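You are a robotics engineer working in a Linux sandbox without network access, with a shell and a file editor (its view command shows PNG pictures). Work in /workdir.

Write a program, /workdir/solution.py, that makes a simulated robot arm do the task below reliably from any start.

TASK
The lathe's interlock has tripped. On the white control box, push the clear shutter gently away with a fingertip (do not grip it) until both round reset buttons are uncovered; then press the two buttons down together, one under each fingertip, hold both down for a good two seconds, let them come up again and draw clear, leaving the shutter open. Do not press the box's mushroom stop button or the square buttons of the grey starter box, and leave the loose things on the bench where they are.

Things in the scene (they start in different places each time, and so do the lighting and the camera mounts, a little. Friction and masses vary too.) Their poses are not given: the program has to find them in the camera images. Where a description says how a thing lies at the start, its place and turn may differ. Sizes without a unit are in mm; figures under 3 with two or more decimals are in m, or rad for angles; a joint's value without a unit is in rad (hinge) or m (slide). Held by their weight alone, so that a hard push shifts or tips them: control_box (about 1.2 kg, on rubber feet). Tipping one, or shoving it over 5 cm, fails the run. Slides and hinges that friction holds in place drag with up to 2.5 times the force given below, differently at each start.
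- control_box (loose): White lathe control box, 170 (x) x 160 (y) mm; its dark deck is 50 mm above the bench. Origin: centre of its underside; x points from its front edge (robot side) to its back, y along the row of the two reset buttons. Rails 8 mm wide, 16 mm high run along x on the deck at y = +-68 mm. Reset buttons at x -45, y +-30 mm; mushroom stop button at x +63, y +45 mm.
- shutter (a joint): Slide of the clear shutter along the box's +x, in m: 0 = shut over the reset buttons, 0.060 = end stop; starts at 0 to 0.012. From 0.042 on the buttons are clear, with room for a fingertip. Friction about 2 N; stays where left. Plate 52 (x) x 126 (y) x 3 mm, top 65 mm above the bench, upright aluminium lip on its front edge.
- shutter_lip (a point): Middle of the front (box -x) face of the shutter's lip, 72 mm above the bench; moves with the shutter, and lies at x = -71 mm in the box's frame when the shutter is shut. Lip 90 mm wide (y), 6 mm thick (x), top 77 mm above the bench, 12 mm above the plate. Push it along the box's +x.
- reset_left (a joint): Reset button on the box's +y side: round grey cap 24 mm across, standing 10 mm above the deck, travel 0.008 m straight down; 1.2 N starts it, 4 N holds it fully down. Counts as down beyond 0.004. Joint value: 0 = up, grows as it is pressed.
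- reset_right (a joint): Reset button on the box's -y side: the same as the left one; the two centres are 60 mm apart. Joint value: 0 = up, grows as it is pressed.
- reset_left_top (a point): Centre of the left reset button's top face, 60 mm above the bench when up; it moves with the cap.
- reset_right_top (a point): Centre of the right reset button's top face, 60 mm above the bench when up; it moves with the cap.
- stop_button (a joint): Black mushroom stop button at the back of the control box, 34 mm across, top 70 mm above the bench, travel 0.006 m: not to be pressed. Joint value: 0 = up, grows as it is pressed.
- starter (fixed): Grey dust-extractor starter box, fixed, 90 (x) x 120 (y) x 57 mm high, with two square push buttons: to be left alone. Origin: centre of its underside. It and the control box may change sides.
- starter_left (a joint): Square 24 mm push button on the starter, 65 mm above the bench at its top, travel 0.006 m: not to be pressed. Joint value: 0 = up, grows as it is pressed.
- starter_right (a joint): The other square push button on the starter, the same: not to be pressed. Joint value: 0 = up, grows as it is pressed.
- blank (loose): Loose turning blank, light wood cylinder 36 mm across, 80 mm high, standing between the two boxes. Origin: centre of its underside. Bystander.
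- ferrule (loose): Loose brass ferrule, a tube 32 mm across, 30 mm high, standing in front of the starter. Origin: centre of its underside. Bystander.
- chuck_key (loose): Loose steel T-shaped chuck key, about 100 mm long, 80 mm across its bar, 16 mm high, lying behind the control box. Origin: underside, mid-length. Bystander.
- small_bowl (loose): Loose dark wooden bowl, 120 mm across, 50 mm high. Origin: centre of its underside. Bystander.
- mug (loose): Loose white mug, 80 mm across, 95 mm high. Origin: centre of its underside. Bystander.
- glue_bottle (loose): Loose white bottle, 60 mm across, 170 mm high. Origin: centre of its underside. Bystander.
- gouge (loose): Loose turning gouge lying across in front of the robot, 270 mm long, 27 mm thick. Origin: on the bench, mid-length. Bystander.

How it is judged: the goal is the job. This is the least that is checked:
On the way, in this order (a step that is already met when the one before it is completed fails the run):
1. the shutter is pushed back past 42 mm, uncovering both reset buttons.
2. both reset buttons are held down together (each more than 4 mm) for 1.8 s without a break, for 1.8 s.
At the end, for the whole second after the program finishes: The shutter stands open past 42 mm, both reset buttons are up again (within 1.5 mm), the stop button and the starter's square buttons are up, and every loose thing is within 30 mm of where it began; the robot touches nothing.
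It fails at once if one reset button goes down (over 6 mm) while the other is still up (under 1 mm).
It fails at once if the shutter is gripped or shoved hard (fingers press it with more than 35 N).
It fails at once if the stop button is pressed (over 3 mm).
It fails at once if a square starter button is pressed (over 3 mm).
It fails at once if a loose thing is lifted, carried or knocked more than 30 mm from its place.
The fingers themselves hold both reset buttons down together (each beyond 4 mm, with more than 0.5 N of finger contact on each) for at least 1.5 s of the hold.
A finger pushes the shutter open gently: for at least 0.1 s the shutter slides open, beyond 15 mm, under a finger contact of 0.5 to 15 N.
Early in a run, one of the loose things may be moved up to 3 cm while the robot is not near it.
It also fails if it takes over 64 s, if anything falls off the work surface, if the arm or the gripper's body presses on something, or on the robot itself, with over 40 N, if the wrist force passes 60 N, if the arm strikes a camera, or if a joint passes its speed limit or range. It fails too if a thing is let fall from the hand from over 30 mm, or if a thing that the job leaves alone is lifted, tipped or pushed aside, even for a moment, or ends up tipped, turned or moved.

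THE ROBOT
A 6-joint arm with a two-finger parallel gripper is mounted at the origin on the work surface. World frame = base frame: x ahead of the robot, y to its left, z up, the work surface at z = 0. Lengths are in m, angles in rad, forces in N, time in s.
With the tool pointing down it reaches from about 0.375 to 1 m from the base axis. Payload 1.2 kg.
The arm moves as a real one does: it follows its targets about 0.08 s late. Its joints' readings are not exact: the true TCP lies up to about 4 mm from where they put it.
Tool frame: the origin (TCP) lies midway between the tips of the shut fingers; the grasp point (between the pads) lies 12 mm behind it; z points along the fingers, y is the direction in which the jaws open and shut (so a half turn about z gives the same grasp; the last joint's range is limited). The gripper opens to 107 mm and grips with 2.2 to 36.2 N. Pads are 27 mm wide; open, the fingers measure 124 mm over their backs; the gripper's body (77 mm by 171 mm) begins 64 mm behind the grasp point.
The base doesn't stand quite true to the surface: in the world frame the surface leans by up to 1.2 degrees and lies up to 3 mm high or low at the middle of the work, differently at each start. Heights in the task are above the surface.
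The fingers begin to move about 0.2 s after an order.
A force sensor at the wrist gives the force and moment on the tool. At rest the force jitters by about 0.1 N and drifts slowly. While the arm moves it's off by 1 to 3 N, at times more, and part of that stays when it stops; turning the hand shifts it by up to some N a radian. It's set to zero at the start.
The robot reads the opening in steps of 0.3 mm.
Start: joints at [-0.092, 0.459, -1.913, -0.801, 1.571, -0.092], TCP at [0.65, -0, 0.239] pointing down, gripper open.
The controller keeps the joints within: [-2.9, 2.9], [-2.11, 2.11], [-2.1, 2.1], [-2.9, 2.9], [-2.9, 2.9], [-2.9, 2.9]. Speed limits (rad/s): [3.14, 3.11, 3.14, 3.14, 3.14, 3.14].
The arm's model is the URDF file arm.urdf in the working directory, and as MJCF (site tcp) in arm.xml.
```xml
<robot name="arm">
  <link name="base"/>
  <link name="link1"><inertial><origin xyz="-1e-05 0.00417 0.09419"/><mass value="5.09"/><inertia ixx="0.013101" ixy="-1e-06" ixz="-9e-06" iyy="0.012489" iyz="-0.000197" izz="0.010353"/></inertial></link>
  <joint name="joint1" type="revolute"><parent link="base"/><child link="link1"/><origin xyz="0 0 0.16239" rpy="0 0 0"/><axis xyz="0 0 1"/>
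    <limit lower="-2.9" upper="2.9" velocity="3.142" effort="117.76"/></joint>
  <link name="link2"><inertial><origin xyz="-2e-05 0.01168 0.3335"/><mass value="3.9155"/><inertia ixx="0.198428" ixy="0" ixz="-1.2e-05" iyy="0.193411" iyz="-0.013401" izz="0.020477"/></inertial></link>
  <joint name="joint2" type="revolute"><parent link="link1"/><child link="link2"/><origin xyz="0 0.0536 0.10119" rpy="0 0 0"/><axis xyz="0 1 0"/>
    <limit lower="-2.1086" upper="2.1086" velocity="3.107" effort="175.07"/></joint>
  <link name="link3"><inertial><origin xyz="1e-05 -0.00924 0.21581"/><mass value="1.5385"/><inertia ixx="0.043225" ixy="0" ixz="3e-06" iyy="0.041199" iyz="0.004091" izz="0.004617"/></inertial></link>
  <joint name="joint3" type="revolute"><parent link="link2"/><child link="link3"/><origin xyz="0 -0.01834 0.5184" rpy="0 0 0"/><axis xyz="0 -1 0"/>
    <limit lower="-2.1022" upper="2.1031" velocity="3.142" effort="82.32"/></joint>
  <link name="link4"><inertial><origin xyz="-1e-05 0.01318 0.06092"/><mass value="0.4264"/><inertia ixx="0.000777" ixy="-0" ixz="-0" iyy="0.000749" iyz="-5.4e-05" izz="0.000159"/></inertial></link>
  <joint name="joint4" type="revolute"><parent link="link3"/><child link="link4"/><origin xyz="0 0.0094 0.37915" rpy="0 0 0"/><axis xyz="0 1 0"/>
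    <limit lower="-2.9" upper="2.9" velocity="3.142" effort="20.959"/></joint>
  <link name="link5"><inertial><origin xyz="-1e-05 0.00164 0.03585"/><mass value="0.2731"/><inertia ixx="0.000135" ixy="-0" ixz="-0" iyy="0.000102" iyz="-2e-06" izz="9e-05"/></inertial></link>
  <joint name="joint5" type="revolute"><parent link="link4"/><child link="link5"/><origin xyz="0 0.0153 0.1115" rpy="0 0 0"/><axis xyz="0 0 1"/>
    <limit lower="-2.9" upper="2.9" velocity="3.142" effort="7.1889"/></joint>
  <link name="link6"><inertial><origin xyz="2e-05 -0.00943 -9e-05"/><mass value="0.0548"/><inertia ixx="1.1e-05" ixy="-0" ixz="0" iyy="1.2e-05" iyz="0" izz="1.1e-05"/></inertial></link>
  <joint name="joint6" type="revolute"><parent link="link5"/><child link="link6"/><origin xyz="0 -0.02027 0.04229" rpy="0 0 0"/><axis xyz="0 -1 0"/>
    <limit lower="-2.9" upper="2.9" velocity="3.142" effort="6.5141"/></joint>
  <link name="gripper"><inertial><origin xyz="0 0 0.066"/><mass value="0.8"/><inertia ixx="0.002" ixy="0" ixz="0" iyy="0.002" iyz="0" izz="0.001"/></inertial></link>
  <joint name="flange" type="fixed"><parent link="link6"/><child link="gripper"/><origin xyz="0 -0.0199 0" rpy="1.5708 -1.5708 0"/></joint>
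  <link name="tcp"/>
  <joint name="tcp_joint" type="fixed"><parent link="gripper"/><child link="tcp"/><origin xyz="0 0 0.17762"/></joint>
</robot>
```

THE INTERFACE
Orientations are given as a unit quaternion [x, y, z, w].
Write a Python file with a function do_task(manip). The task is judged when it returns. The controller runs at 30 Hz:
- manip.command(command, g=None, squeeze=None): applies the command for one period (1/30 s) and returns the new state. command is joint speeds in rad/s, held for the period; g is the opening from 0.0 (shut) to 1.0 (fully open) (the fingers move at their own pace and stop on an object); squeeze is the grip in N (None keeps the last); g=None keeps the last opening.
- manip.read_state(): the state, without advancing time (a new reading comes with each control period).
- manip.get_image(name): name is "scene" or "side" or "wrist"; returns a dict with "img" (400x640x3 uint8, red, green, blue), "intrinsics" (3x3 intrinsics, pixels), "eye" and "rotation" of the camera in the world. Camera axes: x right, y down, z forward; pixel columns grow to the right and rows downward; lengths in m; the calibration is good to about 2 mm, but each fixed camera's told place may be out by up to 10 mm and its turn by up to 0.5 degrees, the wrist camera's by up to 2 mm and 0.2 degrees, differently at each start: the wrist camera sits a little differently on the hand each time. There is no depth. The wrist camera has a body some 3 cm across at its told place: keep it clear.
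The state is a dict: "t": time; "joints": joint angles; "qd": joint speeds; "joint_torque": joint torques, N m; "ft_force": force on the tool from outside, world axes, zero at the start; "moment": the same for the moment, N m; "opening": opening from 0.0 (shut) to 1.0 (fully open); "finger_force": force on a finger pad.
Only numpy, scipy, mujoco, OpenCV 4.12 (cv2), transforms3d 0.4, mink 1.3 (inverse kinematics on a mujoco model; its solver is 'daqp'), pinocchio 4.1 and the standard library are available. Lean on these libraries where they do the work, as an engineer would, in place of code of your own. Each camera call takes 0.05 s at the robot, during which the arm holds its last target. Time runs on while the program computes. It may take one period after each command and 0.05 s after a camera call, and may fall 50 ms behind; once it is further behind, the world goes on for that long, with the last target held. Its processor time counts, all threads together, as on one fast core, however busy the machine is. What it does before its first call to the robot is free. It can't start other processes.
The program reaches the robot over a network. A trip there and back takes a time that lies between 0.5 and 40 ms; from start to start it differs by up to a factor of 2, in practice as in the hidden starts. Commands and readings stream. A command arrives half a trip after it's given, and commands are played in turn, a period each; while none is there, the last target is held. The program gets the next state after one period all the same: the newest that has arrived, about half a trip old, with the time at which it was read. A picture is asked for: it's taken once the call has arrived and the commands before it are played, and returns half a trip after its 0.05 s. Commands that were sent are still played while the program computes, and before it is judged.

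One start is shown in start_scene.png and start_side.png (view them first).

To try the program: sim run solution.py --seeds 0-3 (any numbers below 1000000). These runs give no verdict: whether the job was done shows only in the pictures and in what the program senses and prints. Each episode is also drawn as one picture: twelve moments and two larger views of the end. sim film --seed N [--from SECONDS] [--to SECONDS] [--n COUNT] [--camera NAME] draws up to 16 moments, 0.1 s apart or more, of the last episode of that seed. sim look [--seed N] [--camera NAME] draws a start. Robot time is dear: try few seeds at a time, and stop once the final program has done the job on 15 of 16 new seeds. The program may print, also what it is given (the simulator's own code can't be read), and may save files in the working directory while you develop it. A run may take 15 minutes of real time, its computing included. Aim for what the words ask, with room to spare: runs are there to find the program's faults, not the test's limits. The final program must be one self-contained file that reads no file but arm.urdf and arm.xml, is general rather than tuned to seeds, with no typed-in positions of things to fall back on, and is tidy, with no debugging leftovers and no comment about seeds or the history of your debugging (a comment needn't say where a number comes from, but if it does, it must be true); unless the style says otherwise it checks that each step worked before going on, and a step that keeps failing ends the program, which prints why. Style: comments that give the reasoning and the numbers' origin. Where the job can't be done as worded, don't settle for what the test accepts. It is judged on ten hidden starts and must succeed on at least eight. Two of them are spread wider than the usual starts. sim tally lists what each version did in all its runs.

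View /workdir/start_scene.png

View /workdir/start_side.png

```bash
cd /workdir; ls -la; cat arm.xml; sim --help; nproc
```

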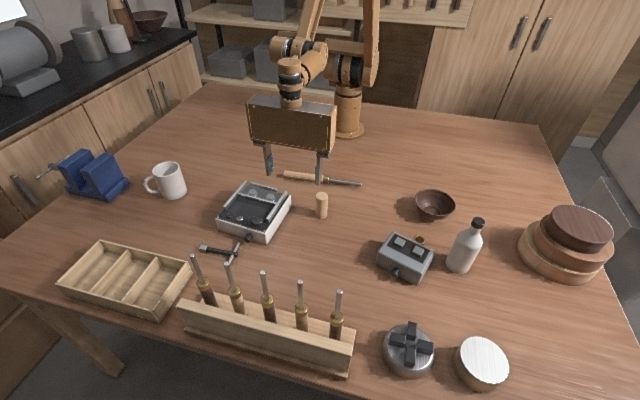

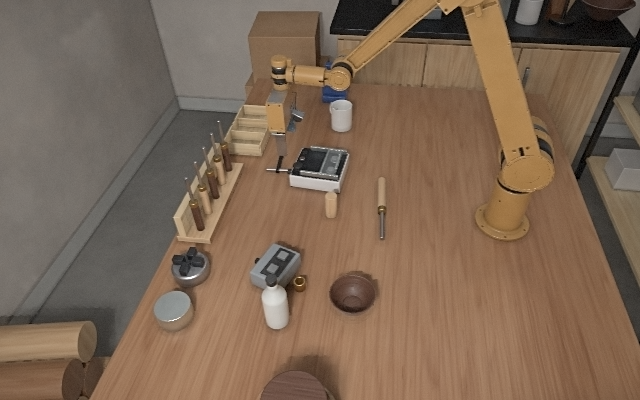

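```text
total 712
drwxr-xr-x  3 agent agent   4096 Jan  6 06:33 .
drwxr-xr-x 23 root  root    4096 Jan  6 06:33 ..
-rw-r--r--  1 agent agent   3038 Jan  1  1970 arm.urdf
-rw-r--r--  1 agent agent   2074 Jan  1  1970 arm.xml
drwxr-xr-x  2 agent agent   4096 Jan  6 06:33 pics
-rw-r--r--  1 agent agent 363982 Jan  1  1970 start_scene.png
-rw-r--r--  1 agent agent 341090 Jan  1  1970 start_side.png
<mujoco model="arm">
  <compiler angle="radian" eulerseq="XYZ"/>
  <worldbody>
    <body name="link1" pos="0 0 0.16239" euler="0 0 0">
      <joint name="joint1" axis="0 0 1" range="-2.9 2.9" armature="2.62"/>
      <inertial pos="-1e-05 0.00417 0.09419" mass="5.09" fullinertia="0.013101 0.012489 0.010353 -1e-06 -9e-06 -0.000197"/>
      <body name="link2" pos="0 0.0536 0.10119" euler="0 0 0">
        <joint name="joint2" axis="0 1 0" range="-2.1086 2.1086" armature="6.61"/>
        <inertial pos="-2e-05 0.01168 0.3335" mass="3.9155" fullinertia="0.198428 0.193411 0.020477 0 -1.2e-05 -0.013401"/>
        <body name="link3" pos="0 -0.01834 0.5184" euler="0 0 0">
          <joint name="joint3" axis="0 -1 0" range="-2.1022 2.1031" armature="0.94"/>
          <inertial pos="1e-05 -0.00924 0.21581" mass="1.5385" fullinertia="0.043225 0.041199 0.004617 0 3e-06 0.004091"/>
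          <body name="link4" pos="0 0.0094 0.37915" euler="0 0 0">
            <joint name="joint4" axis="0 1 0" range="-2.9 2.9" armature="0.122"/>
            <inertial pos="-1e-05 0.01318 0.06092" mass="0.4264" fullinertia="0.000777 0.000749 0.000159 -0 -0 -5.4e-05"/>
            <body name="link5" pos="0 0.0153 0.1115" euler="0 0 0">
              <joint name="joint5" axis="0 0 1" range="-2.9 2.9" armature="0.0224"/>
              <inertial pos="-1e-05 0.00164 0.03585" mass="0.2731" fullinertia="0.000135 0.000102 9e-05 -0 -0 -2e-06"/>
              <body name="link6" pos="0 -0.02027 0.04229" euler="0 0 0">
                <joint name="joint6" axis="0 -1 0" range="-2.9 2.9" armature="0.013"/>
                <inertial pos="2e-05 -0.00943 -9e-05" mass="0.0548" fullinertia="1.1e-05 1.2e-05 1.1e-05 -0 0 0"/>
                <body name="gripper" pos="0 -0.0199 0" euler="1.5708 -1.5708 0">
                  <inertial pos="0 0 0.066" mass="0.8" diaginertia="0.002 0.002 0.001"/>
                  <site name="tcp" pos="0 0 0.17762"/>
                </body>
              </body>
            </body>
          </body>
        </body>
      </body>
    </body>
  </worldbody>
</mujoco>usage: sim [-h] {run,look,film,tally} ...

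positional arguments:
  {run,look,film,tally}

options:
  -h, --help            show this help message and exit
4
```

```bash
cd /workdir; sim run -h; sim look -h; sim film -h; sim tally; ls pics; for s in 0 1 2 3; do sim look --seed $s --camera wrist; done; ls pics
```

```text
usage: sim run [-h] [--seeds SEEDS] [--film] program

positional arguments:
  program

options:
  -h, --help     show this help message and exit
  --seeds SEEDS
  --film
usage: sim look [-h] [--seed SEED] [--camera CAMERA]

options:
  -h, --help       show this help message and exit
  --seed SEED
  --camera CAMERA
usage: sim film [-h] [--seed SEED] [--from START] [--to STOP] [--n N]
                [--camera CAMERA]

options:
  -h, --help       show this help message and exit
  --seed SEED
  --from START
  --to STOP
  --n N
  --camera CAMERA
no runs yet
picture: /workdir/pics/look_1.png
picture: /workdir/pics/look_2.png
picture: /workdir/pics/look_3.png
picture: /workdir/pics/look_4.png
look_1.png
look_2.png
look_3.png
look_4.png
```

```bash
cd /workdir; for s in 1 2 3 4 5 6; do sim look --seed $s --camera scene; done; python -c "
import cv2,numpy as np
I=[cv2.imread(f'pics/look_{i}.png') for i in range(1,11)]
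print([i.shape for i in I])
cv2.imwrite('w.png',np.vstack([np.hstack(I[0:2]),np.hstack(I[2:4])]))
cv2.imwrite('s.png',np.vstack([np.hstack(I[4:6]),np.hstack(I[6:8]),np.hstack(I[8:10])]))
"
```

View /workdir/w.png

View /workdir/s.png

```text
picture: /workdir/pics/look_5.png
picture: /workdir/pics/look_6.png
picture: /workdir/pics/look_7.png
picture: /workdir/pics/look_8.png
picture: /workdir/pics/look_9.png
picture: /workdir/pics/look_10.png
[(400, 640, 3), (400, 640, 3), (400, 640, 3), (400, 640, 3), (400, 640, 3), (400, 640, 3), (400, 640, 3), (400, 640, 3), (400, 640, 3), (400, 640, 3)]
```

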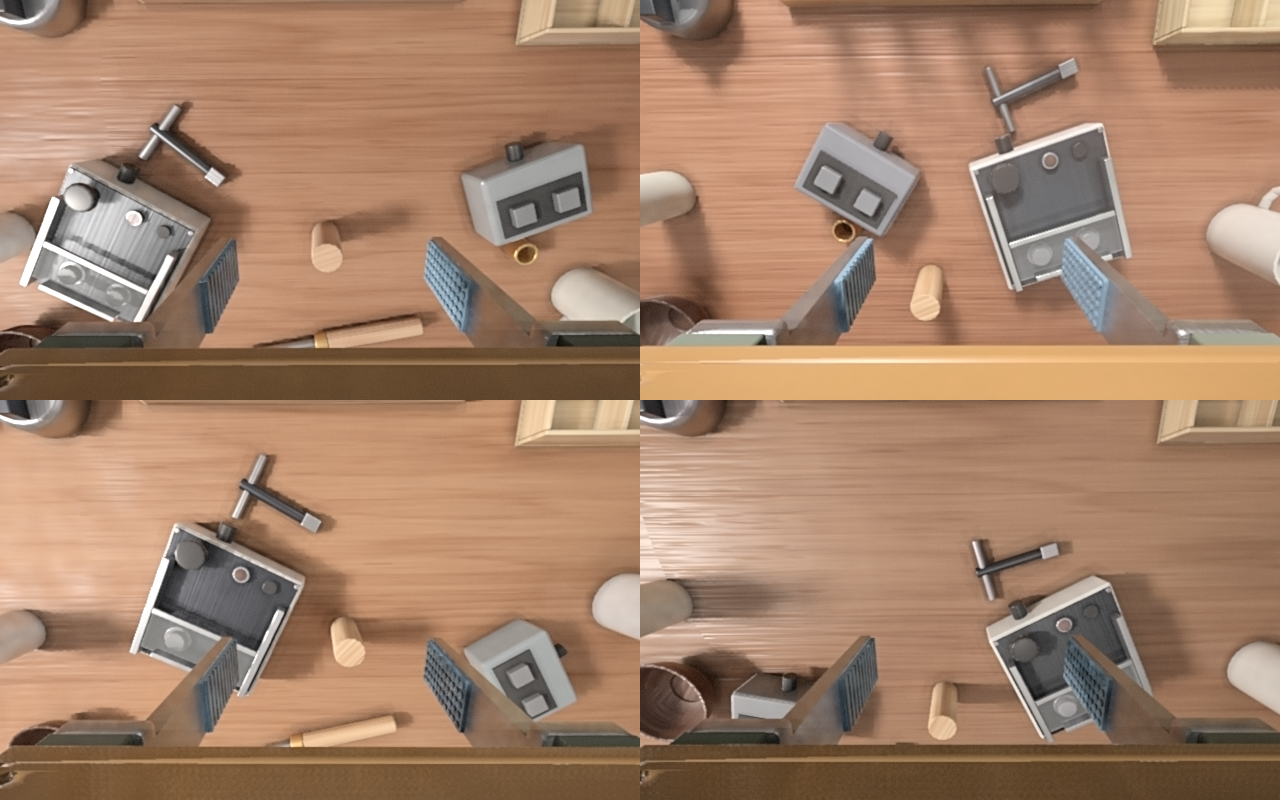

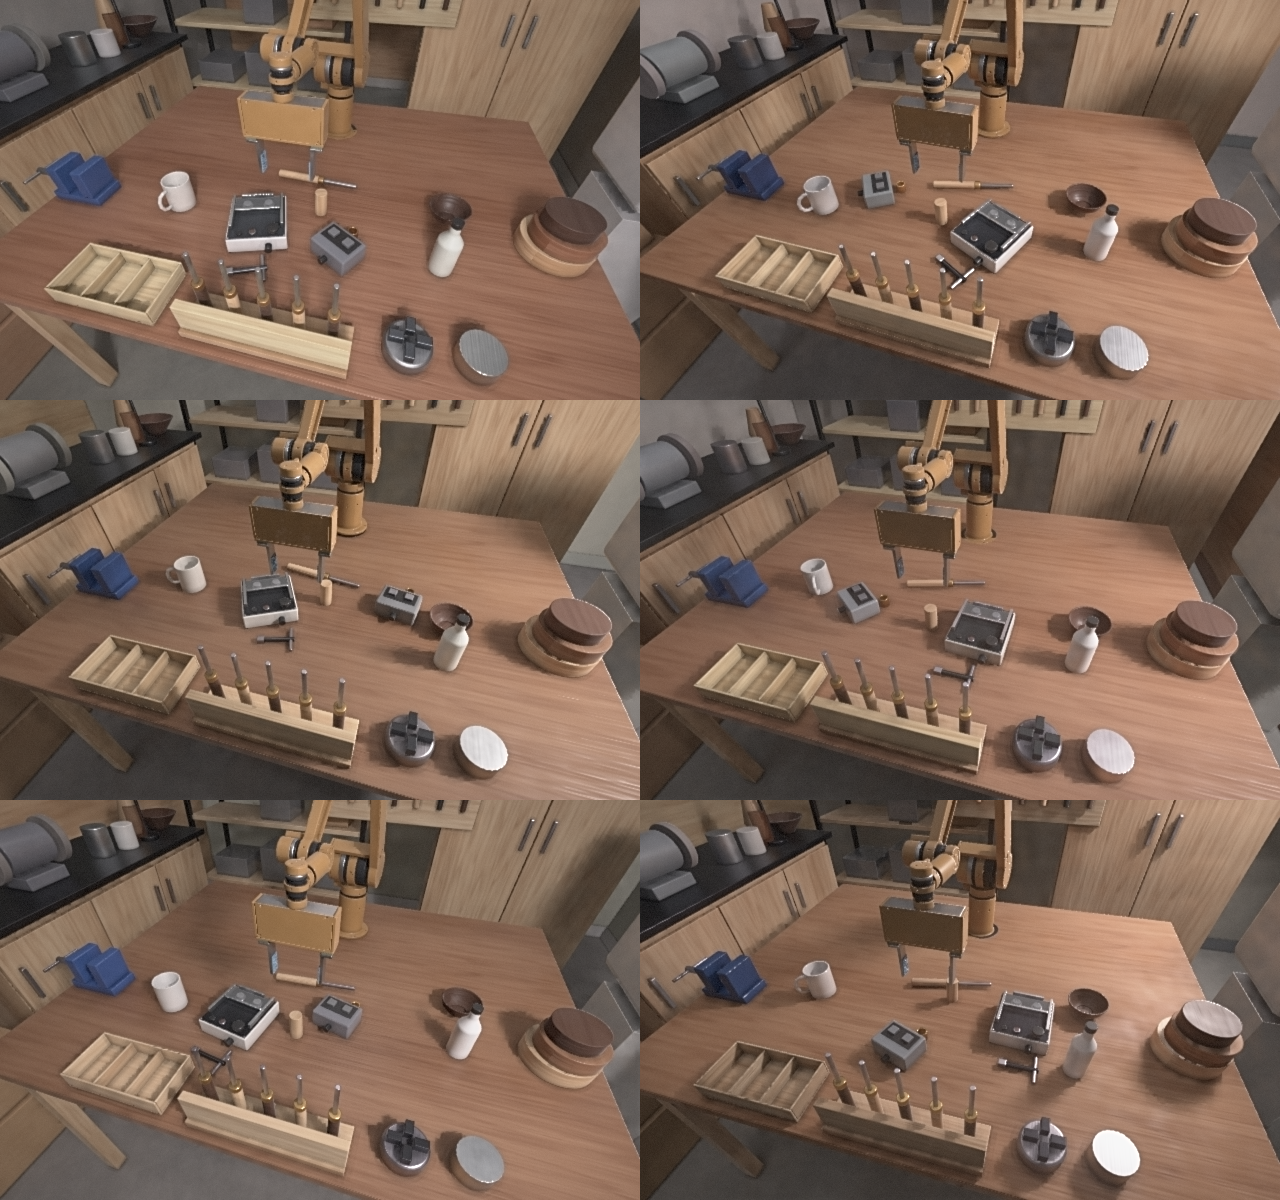

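```bash
cd /workdir; mkdir -p data; cat > explore.py <<'E'
import numpy as np, mujoco, pickle, time, os
from scipy.spatial.transform import Rotation as Rot
m=mujoco.MjModel.from_xml_path('arm.xml'); d=mujoco.MjData(m)
def fk(q):
    d.qpos[:]=q; mujoco.mj_kinematics(m,d); mujoco.mj_comPos(m,d)
    return d.site_xpos[0].copy(), d.site_xmat[0].reshape(3,3).copy()
def ik(p,R,q):
    q=q.copy()
    for i in range(30):
        p0,R0=fk(q); J=np.zeros((6,6)); mujoco.mj_jacSite(m,d,J[:3],J[3:],0)
        e=np.r_[p-p0,Rot.from_matrix(R@R0.T).as_rotvec()]
        q+=np.linalg.solve(J.T@J+1e-6*np.eye(6),J.T@e)
    return q
def do_task(manip):
    s=manip.read_state(); q=np.array(s['joints']); p0,R0=fk(q); print(p0,R0,s)
    out=[]
    def snap(n):
        im=manip.get_image(n); s=manip.read_state(); out.append((n,im,s,fk(s['joints'])))
        if n=='wrist':
            p,R=fk(s['joints']); print('cam',R.T@(np.array(im['eye'])-p),(R.T@np.array(im['rotation'])).round(3).tolist())
    for n in ('scene','side','wrist'): snap(n); print(n,out[-1][1]['intrinsics'],out[-1][1]['eye'])
    for p in ([.55,0,.33],[.55,.15,.22],[.55,-.15,.22]):
        q1=ik(np.array(p),R0,q); N=45
        u=np.linspace(0,1,N+1); u=u**3*(10-15*u+6*u*u)
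        for k in np.diff(u): s=manip.command((q1-q)*k*30)
        for k in range(12): s=manip.command(np.zeros(6))
        print(s['t'],fk(s['joints'])[0]-p,s['ft_force']); q=q1
        snap('wrist')
    pickle.dump(out,open(f'data/e{len(os.listdir("data"))}.pkl','wb'))
E
sim run explore.py --seeds 0-1; ls data
```

```text
seed 0: stopped at 0.25 s: the program stopped with an error, or used up its computing time (0.25 s)
  peaks (forces smoothed over 0.04 s; joint_speed as a share of its limit): {'wrist_N': 0.03, 'joint_speed': 0.0}
  printed:
    Traceback (most recent call last):
      File "/workdir/explore.py", line 21, in do_task
        for n in ('scene','side','wrist'): snap(n); print(n,out[-1][1]['intrinsics'],out[-1][1]['eye'])
                                           ~~~~^^^
      File "/workdir/explore.py", line 20, in snap
        p,R=fk(s['joints']); print('cam',R.T@(np.array(im['eye'])-p),(R.T@np.array(im['rotation'])).round(3).tolist())
                                                                      ~~~^~~~~~~~~~~~~~~~~~~~~~~~~
    ValueError: matmul: Input operand 1 has a mismatch in its core dimension 0, with gufunc signature (n?,k),(k,m?)->(n?,m?) (size 4 is different from 3)
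    [6.49687050e-01 1.11538145e-05 2.37869835e-01] [[ 9.99998826e-01  2.51473756e-05 -1.53196829e-03]
     [ 2.53880257e-05 -9.99999987e-01  1.57066304e-04]
     [-1.53196432e-03 -1.57105013e-04 -9.99998814e-01]] {'t': 0.0, 'joints': array([-0.09240977,  0.45911476, -1.91325483, -0.80003368,  1.5708077 ,
           -0.09243872]), 'qd': array([ 0.00169092, -0.0009398 , -0.00324197, -0.00311651, -0.00297759,
           -0.00021175]), 'joint_torque': array([-2.24175628e-01, -2.08748286e+01,  8.19691231e+00, -1.96216021e+00,
           -1.27068223e-02,  4.57725942e-03]), 'ft_force': array([0., 0., 0.]), 'moment': array([-5.36676866e-05, -7.55121496e-04,  4.56780846e-04]), 'finger_force': 0.0, 'opening': 1.0011052828774825}
    scene [[322.41920639   0.         316.4996605 ]
     [  0.         322.41920639 199.40634418]
     [  0.           0.           1.        ]] [1.19807672 0.20848698 0.72217173]
    side [[459.25121752   0.         329.29372939]
     [  0.         459.25121752 200.50974607]
     [  0.           0.           1.        ]] [0.36089548 1.04161713 1.00226259]
seed 1: stopped at 0.23 s: the program stopped with an error, or used up its computing time (0.23 s)
  peaks (forces smoothed over 0.04 s; joint_speed as a share of its limit): {'wrist_N': 0.01, 'joint_speed': 0.0}
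  printed:
    Traceback (most recent call last):
      File "/workdir/explore.py", line 21, in do_task
        for n in ('scene','side','wrist'): snap(n); print(n,out[-1][1]['intrinsics'],out[-1][1]['eye'])
                                           ~~~~^^^
      File "/workdir/explore.py", line 20, in snap
        p,R=fk(s['joints']); print('cam',R.T@(np.array(im['eye'])-p),(R.T@np.array(im['rotation'])).round(3).tolist())
                                                                      ~~~^~~~~~~~~~~~~~~~~~~~~~~~~
    ValueError: matmul: Input operand 1 has a mismatch in its core dimension 0, with gufunc signature (n?,k),(k,m?)->(n?,m?) (size 4 is different from 3)
    [6.49692198e-01 1.78073884e-05 2.38240873e-01] [[ 9.99999541e-01 -1.01636654e-05 -9.57645567e-04]
     [-1.00675565e-05 -9.99999995e-01  1.00364304e-04]
     [-9.57646582e-04 -1.00354617e-04 -9.99999536e-01]] {'t': 0.0, 'joints': array([-0.09239764,  0.45852752, -1.91328251, -0.80005123,  1.57080425,
           -0.0923912 ]), 'qd': array([-0.00069964,  0.00043877, -0.00327972, -0.00130206,  0.00400446,
            0.00313564]), 'joint_torque': array([ 4.85292700e-03, -2.29466083e+01,  8.31312849e+00, -1.97243787e+00,
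            1.21584681e-02,  1.09834980e-02]), 'ft_force': array([0., 0., 0.]), 'moment': array([0.00875229, 0.00583452, 0.00329796]), 'finger_force': 0.0, 'opening': 1.0011052828774825}
    scene [[322.41920639   0.         316.4996605 ]
     [  0.         322.41920639 199.40634418]
     [  0.           0.           1.        ]] [1.21342244 0.19700271 0.66388468]
    side [[459.25121752   0.         329.29372939]
     [  0.         459.25121752 200.50974607]
     [  0.           0.           1.        ]] [0.37685583 1.06772392 1.00444675]
2 run
```

```bash
cd /workdir; sed -i "s/np.array(im\['rotation'\])/Rot.from_quat(im['rotation']).as_matrix()/; s/; print(p0,R0,s)//" explore.py; sim run explore.py --seeds 0-1; ls data
python -c "
import pickle,cv2,numpy as np
R=[]
for k in (0,1):
    o=pickle.load(open(f'data/e{k}.pkl','rb')); R.append(np.vstack([x[1]['img'][...,::-1] for x in o[3:]]))
cv2.imwrite('w.png',np.hstack(R))"
```

View /workdir/w.png

```text
seed 0: ran (7.5 s)
  peaks (forces smoothed over 0.04 s; joint_speed as a share of its limit): {'wrist_N': 1.08, 'joint_speed': 0.21}
  printed:
    scene [[322.41920639   0.         316.4996605 ]
     [  0.         322.41920639 199.40634418]
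     [  0.           0.           1.        ]] [1.19807672 0.20848698 0.72217173]
    side [[459.25121752   0.         329.29372939]
     [  0.         459.25121752 200.50974607]
     [  0.           0.           1.        ]] [0.36089548 1.04161713 1.00226259]
    cam [ 0.07455    -0.00661316 -0.15749476] [[0.0, -0.963, -0.27], [1.0, 0.001, -0.0], [0.001, -0.27, 0.963]]
    wrist [[299.50190291   0.         319.01750495]
     [  0.         299.50190291 205.16647732]
     [  0.           0.           1.        ]] [0.72447191 0.00660947 0.39523755]
    2.1333 [ 2.49167897e-04 -2.54770582e-05  3.99020723e-04] [ 0.18652158  0.10332642 -0.13846932]
    cam [ 0.07455861 -0.00661929 -0.15750606] [[0.0, -0.963, -0.27], [1.0, 0.001, -0.0], [0.001, -0.27, 0.963]]
    4.1167 [0.01883027 0.00297325 0.01459686] [-0.02301914 -0.18838398 -0.06670855]
    cam [ 0.07455054 -0.00661575 -0.15750541] [[0.0, -0.963, -0.27], [1.0, 0.001, -0.0], [0.001, -0.27, 0.963]]
    6.1 [ 0.0177697  -0.00669985  0.01450183] [0.08499761 0.31360707 0.10262892]
    cam [ 0.07455594 -0.00661065 -0.15752888] [[0.0, -0.963, -0.27], [1.0, 0.001, -0.0], [0.001, -0.27, 0.963]]
seed 1: ran (7.47 s)
  peaks (forces smoothed over 0.04 s; joint_speed as a share of its limit): {'wrist_N': 1.68, 'joint_speed': 0.21}
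  printed:
    scene [[322.41920639   0.         316.4996605 ]
     [  0.         322.41920639 199.40634418]
     [  0.           0.           1.        ]] [1.21342244 0.19700271 0.66388468]
    side [[459.25121752   0.         329.29372939]
     [  0.         459.25121752 200.50974607]
     [  0.           0.           1.        ]] [0.37685583 1.06772392 1.00444675]
    cam [ 0.07454289 -0.0066116  -0.15747298] [[0.0, -0.963, -0.27], [1.0, 0.001, -0.0], [0.001, -0.27, 0.963]]
    wrist [[299.50190291   0.         319.01750495]
     [  0.         299.50190291 205.16647732]
     [  0.           0.           1.        ]] [0.72439033 0.00661246 0.39568038]
    2.1167 [ 2.98047032e-04 -4.68450216e-05  1.17744906e-04] [ 0.10170686  0.03741966 -0.09135978]
    cam [ 0.07455245 -0.00662322 -0.15751511] [[0.0, -0.963, -0.27], [1.0, 0.001, -0.0], [0.001, -0.27, 0.963]]
    4.1 [0.0189998  0.00299014 0.01440718] [-0.21402937  0.02137826 -0.22731349]
    cam [ 0.07455646 -0.00661165 -0.15750176] [[0.0, -0.963, -0.27], [1.0, 0.001, -0.0], [0.001, -0.27, 0.963]]
    6.0833 [ 0.0179396  -0.0067559   0.01430715] [-0.04293388  0.05376022  0.21154335]
    cam [ 0.07454823 -0.00660914 -0.15751806] [[0.0, -0.963, -0.27], [1.0, 0.001, -0.0], [0.001, -0.27, 0.963]]
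seed 0 drawn, picture: /workdir/pics/film_4_0.png
seed 1 drawn, picture: /workdir/pics/film_4_1.png
2 run
e0.pkl
e1.pkl
```

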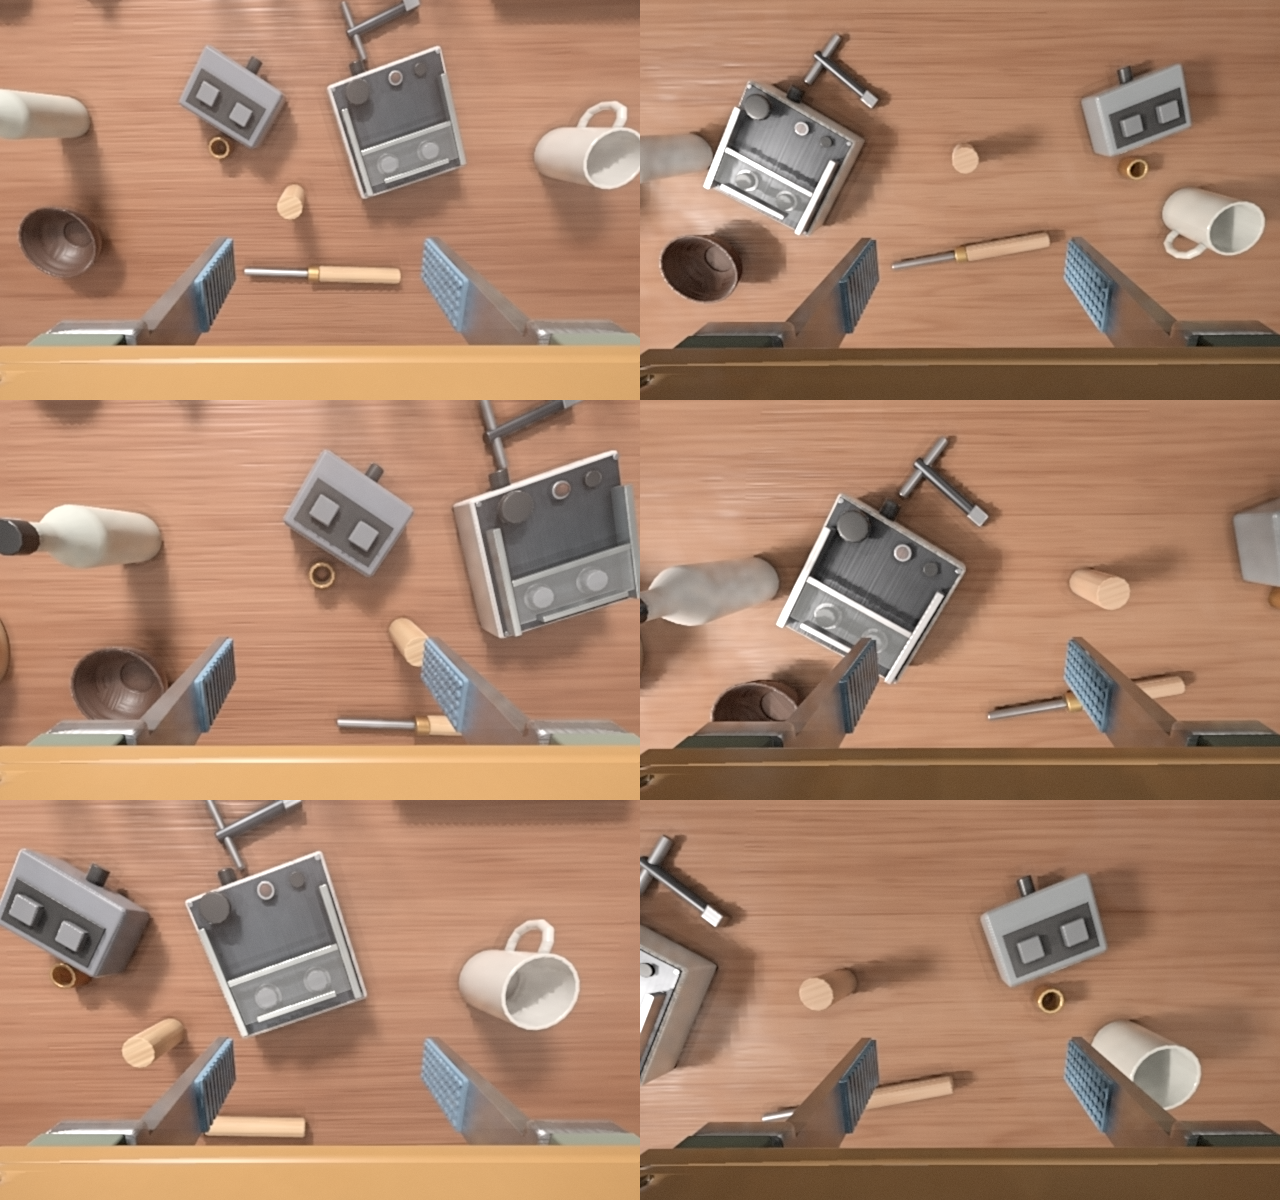

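```bash
cd /workdir; cat > t1.py <<'E'
import pickle,cv2,numpy as np
from explore import *
o=pickle.load(open('data/e1.pkl','rb'))
for x in o[3:]: print(x[2]['joints'].round(3))
for k,i in ((0,5),(1,4),(0,5),(1,5),(0,4)): pass
a=pickle.load(open('data/e0.pkl','rb')); b=o
def crop(x,u,v): return cv2.resize(x[1]['img'][v:v+230,u:u+230,::-1],None,fx=4,fy=4,interpolation=cv2.INTER_CUBIC)
print(a[5][1]['eye'],b[5][1]['eye'])
for o in (a,b):
  pass
E
python t1.py; python -c "
import pickle,cv2,numpy as np
a=pickle.load(open('data/e0.pkl','rb'));b=pickle.load(open('data/e1.pkl','rb'))
def crop(x,u,v): return cv2.resize(x[1]['img'][v:v+220,u:u+220,::-1],None,fx=4,fy=4,interpolation=cv2.INTER_CUBIC)
cv2.imwrite('w.png',np.hstack([crop(a[5],170,30),crop(b[4],120,80)]))"
for s in $(seq 4 33); do sim look --seed $s --camera wrist >/dev/null; done; ls pics
```

View /workdir/w.png

```text
[-0.109  0.172 -2.037 -0.638  1.571 -0.109]
[ 0.161  0.377 -2.101 -0.944  1.571  0.161]
[-0.371  0.378 -2.101 -0.944  1.57  -0.372]
[ 0.6371037  -0.14798612  0.39412663] [ 0.63699761 -0.14791103  0.39427958]
film_4_0.png
film_4_1.png
look_1.png
look_10.png
look_11.png
look_12.png
look_13.png
look_14.png
look_15.png
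look_16.png
look_17.png
look_18.png
look_19.png
look_2.png
look_20.png
look_21.png
look_22.png
look_23.png
look_24.png
look_25.png
look_26.png
look_27.png
look_28.png
look_29.png
look_3.png
look_30.png
look_31.png
look_32.png
look_33.png
look_34.png
look_35.png
look_36.png
look_37.png
look_38.png
look_39.png
look_4.png
look_40.png
look_5.png
look_6.png
look_7.png
look_8.png
look_9.png
```

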